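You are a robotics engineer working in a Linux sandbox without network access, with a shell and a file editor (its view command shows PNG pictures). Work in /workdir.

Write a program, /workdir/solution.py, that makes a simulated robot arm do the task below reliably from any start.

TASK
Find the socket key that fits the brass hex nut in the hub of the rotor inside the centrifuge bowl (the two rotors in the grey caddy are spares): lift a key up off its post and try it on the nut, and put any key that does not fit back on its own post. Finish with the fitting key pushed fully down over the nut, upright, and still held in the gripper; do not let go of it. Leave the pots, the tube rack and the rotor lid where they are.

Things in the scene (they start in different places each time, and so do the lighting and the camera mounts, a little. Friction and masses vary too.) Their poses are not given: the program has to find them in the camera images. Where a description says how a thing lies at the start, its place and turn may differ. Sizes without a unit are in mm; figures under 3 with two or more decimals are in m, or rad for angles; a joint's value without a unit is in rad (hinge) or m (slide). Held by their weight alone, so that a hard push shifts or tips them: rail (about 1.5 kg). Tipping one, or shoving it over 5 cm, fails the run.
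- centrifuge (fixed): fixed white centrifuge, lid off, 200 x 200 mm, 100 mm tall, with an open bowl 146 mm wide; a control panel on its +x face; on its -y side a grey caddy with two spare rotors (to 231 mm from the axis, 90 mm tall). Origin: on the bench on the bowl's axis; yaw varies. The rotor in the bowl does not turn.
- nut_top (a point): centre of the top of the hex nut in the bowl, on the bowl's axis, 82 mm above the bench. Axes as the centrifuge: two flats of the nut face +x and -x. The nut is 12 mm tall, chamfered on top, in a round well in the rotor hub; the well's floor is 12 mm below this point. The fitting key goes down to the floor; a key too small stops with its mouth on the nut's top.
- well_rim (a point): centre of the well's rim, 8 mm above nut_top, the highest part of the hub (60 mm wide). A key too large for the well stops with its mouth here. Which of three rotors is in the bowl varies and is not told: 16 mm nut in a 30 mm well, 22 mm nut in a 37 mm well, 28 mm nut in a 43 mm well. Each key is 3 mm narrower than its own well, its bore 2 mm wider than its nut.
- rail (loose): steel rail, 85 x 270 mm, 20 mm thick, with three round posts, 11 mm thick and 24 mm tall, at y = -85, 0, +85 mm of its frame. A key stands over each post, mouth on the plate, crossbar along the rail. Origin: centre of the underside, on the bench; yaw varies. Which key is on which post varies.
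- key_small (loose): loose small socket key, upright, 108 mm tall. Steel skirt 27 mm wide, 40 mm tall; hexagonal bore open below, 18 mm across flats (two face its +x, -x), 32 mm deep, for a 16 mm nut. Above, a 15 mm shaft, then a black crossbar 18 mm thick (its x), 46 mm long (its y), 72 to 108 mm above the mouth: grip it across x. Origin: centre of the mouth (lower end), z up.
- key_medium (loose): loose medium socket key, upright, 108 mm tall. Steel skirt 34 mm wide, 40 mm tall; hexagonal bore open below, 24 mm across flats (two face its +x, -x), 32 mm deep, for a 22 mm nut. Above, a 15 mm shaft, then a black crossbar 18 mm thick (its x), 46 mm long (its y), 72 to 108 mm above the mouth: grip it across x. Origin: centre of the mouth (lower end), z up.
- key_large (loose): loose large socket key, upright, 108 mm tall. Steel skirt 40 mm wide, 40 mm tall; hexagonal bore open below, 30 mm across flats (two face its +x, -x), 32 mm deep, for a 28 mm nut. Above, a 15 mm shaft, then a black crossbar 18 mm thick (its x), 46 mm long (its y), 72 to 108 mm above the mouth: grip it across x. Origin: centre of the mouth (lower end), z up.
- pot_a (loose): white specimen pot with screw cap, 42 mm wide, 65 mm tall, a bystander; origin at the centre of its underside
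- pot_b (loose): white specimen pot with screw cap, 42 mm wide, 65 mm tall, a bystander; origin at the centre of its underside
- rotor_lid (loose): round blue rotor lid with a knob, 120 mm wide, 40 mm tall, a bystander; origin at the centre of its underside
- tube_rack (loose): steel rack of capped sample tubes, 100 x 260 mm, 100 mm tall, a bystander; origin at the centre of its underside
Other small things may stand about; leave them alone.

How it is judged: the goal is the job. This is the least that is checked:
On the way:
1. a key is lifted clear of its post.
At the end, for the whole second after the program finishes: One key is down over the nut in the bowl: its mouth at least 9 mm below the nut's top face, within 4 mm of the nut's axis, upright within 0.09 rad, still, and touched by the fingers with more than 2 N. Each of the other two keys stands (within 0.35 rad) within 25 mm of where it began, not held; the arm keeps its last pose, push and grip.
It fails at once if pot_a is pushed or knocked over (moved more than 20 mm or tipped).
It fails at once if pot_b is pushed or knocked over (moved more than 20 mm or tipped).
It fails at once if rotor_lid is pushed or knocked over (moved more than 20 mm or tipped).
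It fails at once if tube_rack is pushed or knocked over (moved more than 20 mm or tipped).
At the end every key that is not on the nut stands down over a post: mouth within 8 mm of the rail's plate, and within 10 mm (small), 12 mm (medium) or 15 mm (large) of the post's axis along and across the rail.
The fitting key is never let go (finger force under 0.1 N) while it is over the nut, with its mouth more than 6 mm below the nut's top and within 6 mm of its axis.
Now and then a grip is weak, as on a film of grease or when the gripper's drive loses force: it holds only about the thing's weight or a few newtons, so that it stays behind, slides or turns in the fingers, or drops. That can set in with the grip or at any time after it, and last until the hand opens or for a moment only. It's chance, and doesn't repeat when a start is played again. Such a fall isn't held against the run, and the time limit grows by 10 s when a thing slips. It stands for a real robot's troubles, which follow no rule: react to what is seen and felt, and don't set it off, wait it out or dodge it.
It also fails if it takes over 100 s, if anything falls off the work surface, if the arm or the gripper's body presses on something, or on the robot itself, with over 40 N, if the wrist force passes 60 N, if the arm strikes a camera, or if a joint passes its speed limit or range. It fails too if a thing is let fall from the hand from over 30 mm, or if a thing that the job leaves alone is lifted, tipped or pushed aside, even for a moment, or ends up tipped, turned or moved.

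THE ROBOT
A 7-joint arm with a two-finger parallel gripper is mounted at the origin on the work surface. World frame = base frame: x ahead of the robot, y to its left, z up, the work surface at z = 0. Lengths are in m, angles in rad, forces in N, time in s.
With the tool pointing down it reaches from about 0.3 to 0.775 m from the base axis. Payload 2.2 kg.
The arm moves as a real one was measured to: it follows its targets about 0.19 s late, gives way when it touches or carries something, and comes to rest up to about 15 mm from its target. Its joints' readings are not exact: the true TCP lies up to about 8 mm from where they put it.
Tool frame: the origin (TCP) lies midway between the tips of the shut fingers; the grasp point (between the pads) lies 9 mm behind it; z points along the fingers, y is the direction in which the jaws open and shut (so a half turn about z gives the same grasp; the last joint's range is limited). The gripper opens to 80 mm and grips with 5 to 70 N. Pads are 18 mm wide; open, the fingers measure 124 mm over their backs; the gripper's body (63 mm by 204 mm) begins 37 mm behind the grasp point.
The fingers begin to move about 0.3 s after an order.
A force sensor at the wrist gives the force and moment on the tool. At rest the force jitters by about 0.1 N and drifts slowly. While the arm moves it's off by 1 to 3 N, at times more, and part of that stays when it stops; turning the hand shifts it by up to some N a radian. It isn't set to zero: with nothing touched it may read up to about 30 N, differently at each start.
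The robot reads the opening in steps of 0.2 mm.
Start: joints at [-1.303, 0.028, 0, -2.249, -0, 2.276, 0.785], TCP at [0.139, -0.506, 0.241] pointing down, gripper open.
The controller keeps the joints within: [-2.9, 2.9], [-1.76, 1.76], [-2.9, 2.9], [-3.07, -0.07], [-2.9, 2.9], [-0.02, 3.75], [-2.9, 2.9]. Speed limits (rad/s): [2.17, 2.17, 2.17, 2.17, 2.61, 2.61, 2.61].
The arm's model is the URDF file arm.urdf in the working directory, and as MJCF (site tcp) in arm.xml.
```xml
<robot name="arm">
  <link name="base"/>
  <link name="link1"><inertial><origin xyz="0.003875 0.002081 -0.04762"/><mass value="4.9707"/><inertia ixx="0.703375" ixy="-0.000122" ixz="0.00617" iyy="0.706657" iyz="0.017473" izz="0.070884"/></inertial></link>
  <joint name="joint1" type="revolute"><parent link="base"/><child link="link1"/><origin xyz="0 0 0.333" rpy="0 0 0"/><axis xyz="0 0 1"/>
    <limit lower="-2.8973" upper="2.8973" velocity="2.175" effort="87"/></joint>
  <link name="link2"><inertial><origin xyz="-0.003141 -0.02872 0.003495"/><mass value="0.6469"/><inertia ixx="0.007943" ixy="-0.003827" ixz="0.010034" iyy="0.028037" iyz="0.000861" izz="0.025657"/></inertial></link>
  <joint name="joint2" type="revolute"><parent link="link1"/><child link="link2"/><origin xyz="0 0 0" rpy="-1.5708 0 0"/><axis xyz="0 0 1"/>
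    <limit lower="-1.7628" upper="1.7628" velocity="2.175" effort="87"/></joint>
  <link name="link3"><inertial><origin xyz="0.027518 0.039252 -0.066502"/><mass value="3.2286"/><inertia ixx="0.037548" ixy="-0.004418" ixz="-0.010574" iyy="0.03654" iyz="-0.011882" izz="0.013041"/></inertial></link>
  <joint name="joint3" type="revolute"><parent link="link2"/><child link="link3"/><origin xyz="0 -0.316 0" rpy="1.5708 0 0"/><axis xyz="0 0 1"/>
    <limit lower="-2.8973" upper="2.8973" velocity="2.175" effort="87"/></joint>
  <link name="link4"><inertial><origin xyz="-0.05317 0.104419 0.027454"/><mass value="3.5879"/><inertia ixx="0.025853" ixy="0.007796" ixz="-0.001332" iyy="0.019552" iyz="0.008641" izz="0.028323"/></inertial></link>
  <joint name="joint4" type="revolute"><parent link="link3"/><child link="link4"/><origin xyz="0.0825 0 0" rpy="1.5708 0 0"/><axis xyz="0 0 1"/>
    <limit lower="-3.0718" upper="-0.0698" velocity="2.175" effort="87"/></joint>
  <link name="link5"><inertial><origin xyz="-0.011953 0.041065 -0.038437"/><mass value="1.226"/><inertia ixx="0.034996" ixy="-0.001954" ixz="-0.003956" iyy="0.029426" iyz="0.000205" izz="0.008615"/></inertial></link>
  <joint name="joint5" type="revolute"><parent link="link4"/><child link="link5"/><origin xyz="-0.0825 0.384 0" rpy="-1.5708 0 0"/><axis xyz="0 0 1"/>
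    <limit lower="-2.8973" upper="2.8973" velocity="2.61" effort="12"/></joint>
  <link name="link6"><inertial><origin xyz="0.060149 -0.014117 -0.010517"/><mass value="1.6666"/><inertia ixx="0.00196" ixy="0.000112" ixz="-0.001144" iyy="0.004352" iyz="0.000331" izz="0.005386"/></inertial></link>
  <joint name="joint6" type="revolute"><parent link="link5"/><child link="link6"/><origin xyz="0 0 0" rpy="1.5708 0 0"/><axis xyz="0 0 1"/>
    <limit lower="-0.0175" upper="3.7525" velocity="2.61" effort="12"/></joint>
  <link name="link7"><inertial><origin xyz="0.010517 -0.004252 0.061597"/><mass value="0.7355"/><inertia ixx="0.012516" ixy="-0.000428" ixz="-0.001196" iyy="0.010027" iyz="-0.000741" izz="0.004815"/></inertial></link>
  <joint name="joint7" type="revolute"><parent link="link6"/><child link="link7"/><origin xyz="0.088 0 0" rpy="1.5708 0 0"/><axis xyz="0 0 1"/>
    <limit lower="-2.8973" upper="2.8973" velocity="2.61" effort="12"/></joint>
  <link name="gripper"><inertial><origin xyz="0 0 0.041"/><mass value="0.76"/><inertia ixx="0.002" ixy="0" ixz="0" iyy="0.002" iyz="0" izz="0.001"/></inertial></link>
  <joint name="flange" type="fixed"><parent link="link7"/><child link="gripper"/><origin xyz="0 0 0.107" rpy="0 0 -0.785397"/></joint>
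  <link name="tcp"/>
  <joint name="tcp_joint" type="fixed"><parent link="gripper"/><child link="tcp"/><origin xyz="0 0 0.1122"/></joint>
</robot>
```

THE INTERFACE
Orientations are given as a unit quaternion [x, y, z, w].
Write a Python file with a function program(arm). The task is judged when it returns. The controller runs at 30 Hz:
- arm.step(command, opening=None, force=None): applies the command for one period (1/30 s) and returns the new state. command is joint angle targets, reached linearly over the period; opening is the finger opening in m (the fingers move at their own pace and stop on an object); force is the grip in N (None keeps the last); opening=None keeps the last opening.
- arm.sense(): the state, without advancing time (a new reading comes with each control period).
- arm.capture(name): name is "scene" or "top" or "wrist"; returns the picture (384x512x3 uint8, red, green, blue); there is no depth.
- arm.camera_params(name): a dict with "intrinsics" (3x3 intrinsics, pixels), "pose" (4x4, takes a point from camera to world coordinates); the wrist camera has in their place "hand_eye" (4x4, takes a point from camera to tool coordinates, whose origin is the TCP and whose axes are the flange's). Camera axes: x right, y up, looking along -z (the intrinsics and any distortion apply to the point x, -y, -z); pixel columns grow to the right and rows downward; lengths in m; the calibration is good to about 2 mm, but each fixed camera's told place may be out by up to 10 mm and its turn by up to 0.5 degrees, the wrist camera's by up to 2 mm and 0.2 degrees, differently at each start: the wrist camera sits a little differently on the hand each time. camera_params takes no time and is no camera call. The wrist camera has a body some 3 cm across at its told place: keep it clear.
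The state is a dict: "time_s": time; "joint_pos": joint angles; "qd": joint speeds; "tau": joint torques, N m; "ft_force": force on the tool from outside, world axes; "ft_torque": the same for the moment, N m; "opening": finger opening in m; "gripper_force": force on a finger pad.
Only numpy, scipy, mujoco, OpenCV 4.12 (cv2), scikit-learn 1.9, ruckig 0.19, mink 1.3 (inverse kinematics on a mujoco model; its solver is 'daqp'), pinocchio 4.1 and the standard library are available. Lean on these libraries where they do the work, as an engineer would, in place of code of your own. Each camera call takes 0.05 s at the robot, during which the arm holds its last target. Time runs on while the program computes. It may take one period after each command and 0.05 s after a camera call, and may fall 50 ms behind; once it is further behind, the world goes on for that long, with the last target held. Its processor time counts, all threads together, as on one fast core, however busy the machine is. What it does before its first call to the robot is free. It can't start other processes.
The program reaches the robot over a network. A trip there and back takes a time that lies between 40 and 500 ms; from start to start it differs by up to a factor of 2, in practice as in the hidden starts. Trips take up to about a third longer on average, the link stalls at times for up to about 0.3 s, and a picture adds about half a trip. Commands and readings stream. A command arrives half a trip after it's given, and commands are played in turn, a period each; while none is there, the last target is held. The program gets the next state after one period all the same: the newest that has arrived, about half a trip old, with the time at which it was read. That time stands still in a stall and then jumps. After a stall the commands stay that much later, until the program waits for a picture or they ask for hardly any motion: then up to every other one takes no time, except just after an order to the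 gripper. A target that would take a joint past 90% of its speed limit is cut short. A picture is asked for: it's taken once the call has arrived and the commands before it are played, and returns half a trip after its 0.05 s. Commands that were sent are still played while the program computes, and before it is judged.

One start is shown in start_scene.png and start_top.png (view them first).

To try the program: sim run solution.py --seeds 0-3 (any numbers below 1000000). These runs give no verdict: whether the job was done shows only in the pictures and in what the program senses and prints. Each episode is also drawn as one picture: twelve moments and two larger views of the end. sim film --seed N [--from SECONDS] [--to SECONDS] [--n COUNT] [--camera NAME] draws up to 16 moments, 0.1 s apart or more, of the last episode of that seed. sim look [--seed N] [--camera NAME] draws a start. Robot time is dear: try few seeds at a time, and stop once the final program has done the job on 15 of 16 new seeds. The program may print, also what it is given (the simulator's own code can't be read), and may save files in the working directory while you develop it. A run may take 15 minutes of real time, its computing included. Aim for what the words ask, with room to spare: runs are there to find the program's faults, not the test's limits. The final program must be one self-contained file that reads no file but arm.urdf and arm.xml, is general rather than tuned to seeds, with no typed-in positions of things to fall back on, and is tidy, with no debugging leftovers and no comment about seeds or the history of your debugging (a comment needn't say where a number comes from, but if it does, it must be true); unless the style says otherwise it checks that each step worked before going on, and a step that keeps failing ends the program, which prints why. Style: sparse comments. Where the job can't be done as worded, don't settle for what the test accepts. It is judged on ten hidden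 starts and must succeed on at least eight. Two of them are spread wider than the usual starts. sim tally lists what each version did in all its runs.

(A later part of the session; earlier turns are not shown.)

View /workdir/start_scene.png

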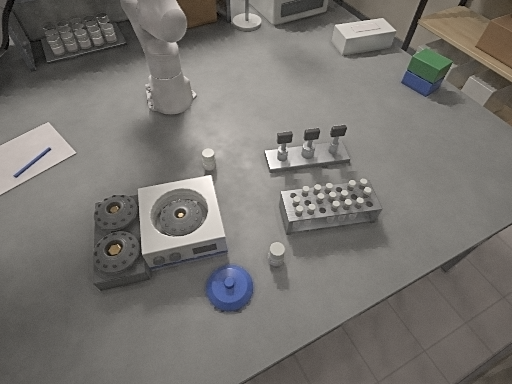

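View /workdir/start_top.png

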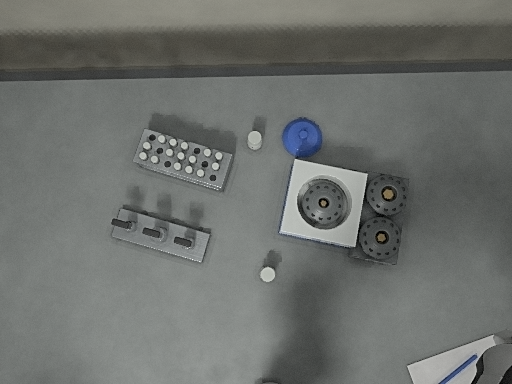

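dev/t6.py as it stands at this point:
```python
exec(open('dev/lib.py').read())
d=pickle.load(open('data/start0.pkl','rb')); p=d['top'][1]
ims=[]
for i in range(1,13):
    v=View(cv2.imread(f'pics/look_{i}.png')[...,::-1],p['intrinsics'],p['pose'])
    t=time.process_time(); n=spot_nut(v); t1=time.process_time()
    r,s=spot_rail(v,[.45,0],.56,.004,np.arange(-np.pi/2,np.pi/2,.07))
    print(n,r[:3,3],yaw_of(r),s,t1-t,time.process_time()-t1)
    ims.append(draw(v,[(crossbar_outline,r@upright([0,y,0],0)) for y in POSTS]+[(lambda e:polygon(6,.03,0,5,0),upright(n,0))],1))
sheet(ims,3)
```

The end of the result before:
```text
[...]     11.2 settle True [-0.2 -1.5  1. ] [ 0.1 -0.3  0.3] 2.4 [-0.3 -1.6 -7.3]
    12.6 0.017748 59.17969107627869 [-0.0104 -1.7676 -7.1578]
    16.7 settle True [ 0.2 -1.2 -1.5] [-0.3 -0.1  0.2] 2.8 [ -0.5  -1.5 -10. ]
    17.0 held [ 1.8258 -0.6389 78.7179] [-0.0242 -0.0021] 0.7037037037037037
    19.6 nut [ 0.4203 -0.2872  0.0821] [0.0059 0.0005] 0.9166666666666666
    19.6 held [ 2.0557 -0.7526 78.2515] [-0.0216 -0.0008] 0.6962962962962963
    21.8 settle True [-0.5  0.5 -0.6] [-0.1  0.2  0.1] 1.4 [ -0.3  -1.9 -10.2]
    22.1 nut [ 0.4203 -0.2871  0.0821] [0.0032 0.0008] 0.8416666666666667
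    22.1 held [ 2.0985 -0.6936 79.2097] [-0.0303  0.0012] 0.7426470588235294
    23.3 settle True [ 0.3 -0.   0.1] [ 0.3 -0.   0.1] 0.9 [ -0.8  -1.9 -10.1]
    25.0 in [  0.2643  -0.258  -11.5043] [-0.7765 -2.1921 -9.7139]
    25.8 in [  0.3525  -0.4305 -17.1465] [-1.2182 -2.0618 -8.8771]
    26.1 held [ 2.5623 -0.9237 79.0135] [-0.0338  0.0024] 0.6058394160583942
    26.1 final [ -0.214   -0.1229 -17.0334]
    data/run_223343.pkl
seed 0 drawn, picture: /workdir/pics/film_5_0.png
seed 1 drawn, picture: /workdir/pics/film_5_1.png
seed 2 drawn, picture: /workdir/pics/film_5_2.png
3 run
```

```bash
cd /workdir; cat > dev/show.py <<'E'
exec(open('dev/lib.py').read())
ims=[]
for fn in sys.argv[2:]:
    L=pickle.load(open(f'data/run_{fn}.pkl','rb'))
    idx=eval(sys.argv[1]) or range(len(L['views']))
    ims+=[L['views'][i]['image'][...,::-1] for i in idx]
sheet(ims,4)
E
python dev/show.py "[2,4,6,-1]" 223368 223388 223343
```

View /workdir/m.png

View /workdir/pics/film_5_1.png

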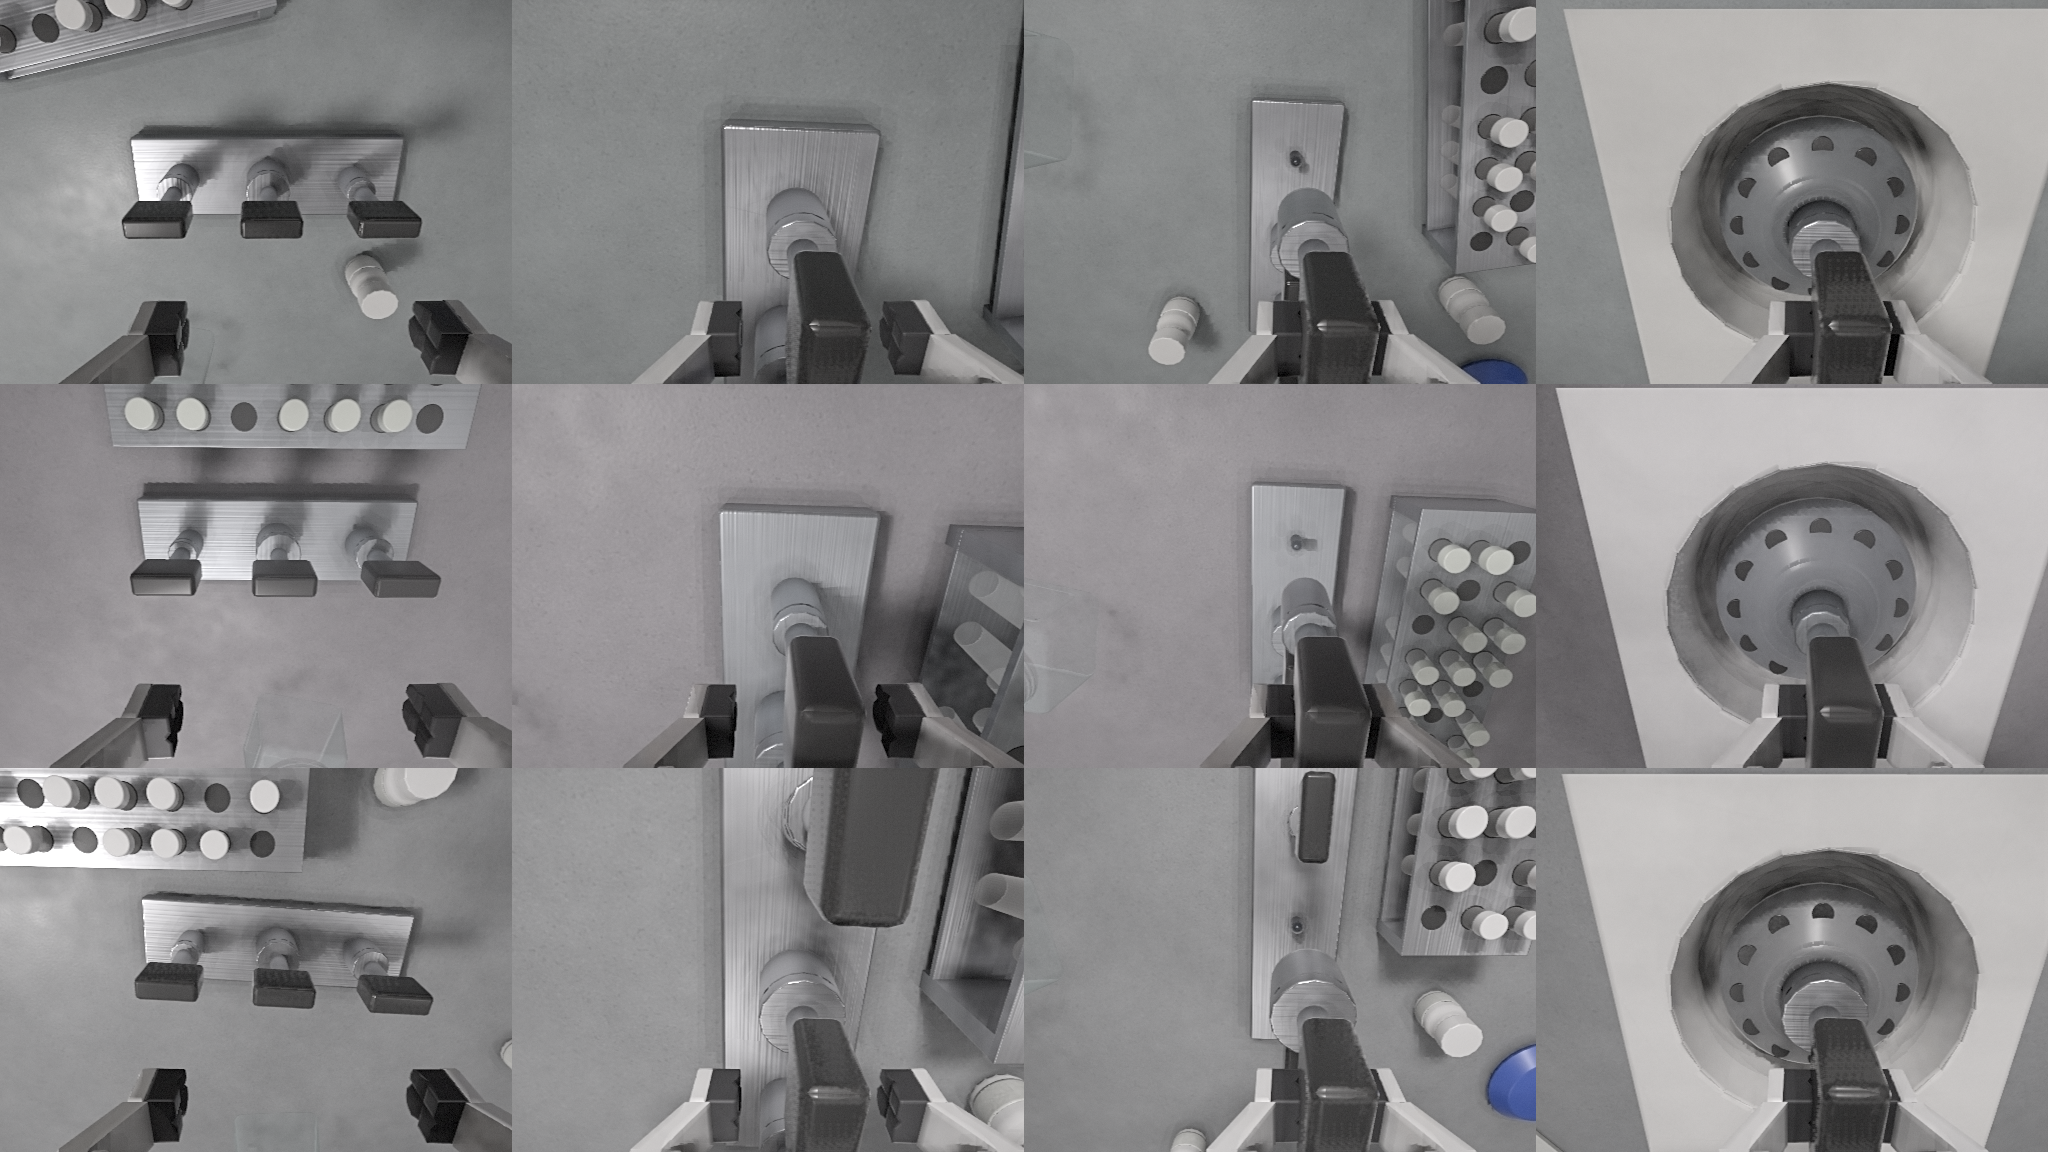

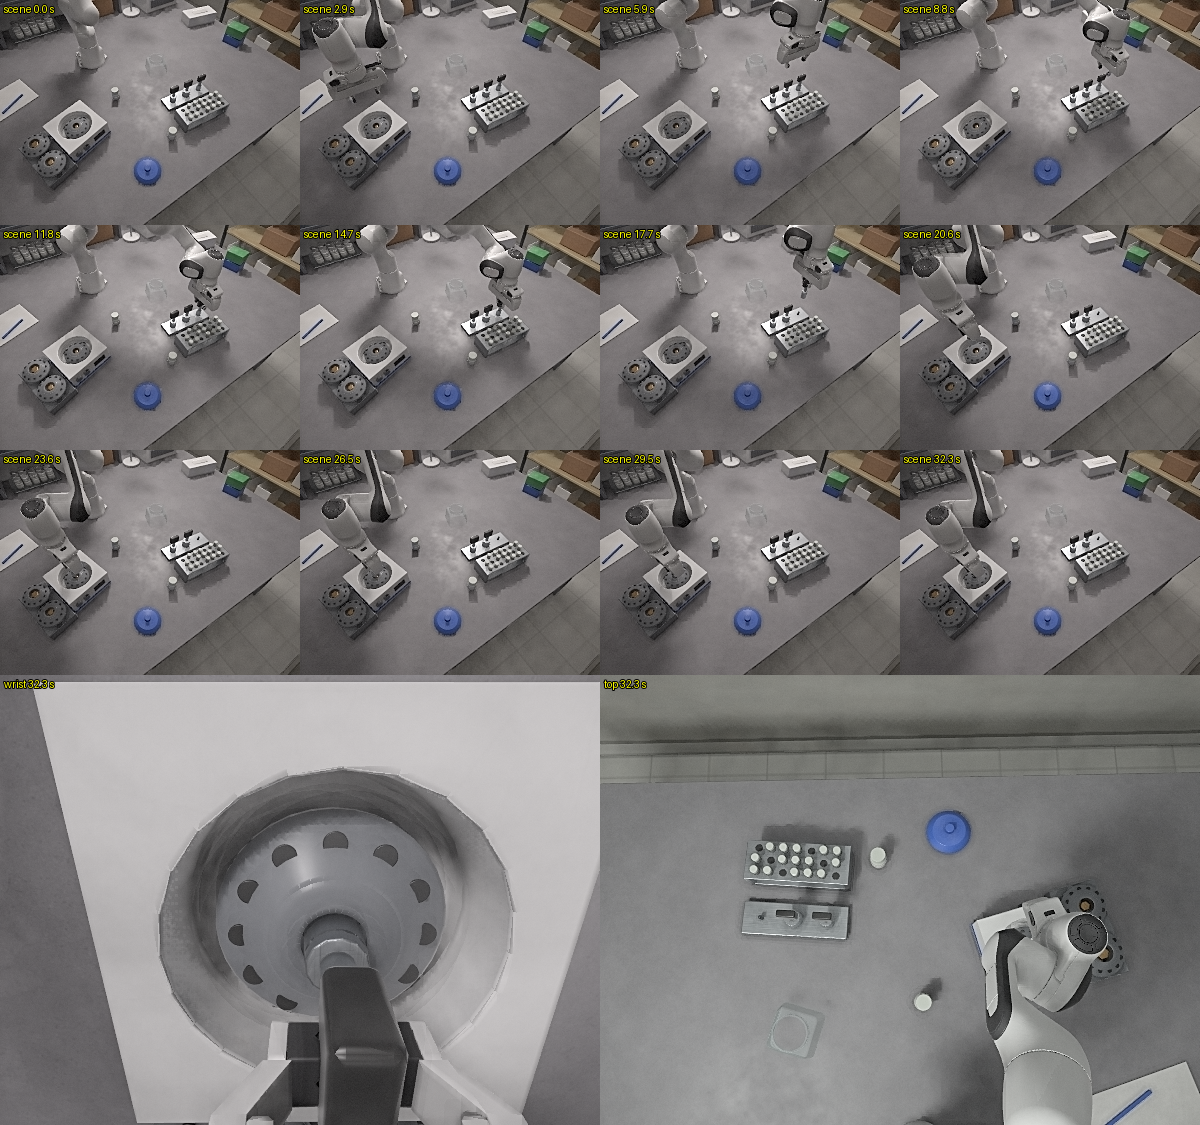

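```bash
cd /workdir; cat >> dev/lib.py <<'E'
def load(fn):
    L=pickle.load(open(f'/workdir/data/run_{fn}.pkl','rb'))
    vs=[]
    for d in L['views']:
        v=View(d['image'],d['K'],d['place']); v.tool=d['tool']; v.t=d['state']['time_s']; v.name=d['name']; v.state=d['state']; vs.append(v)
    return vs,L['steps']
E
cat > dev/t9.py <<'E'
exec(open('dev/lib.py').read())
ims=[]
for fn,size in [(223368,1),(223388,0),(223343,2)]:
    vs,_=load(fn)
    for i in (4,6,7,8):
        v=vs[i]; g=v.tool@pose([0,0,.076],np.array([[0,1,0],[1,0,0],[0,0,-1.]]))
        ims.append(draw(v,[],4,(235,175,125,165)))
sheet(ims,4)
E
python dev/t9.py
```

View /workdir/m.png

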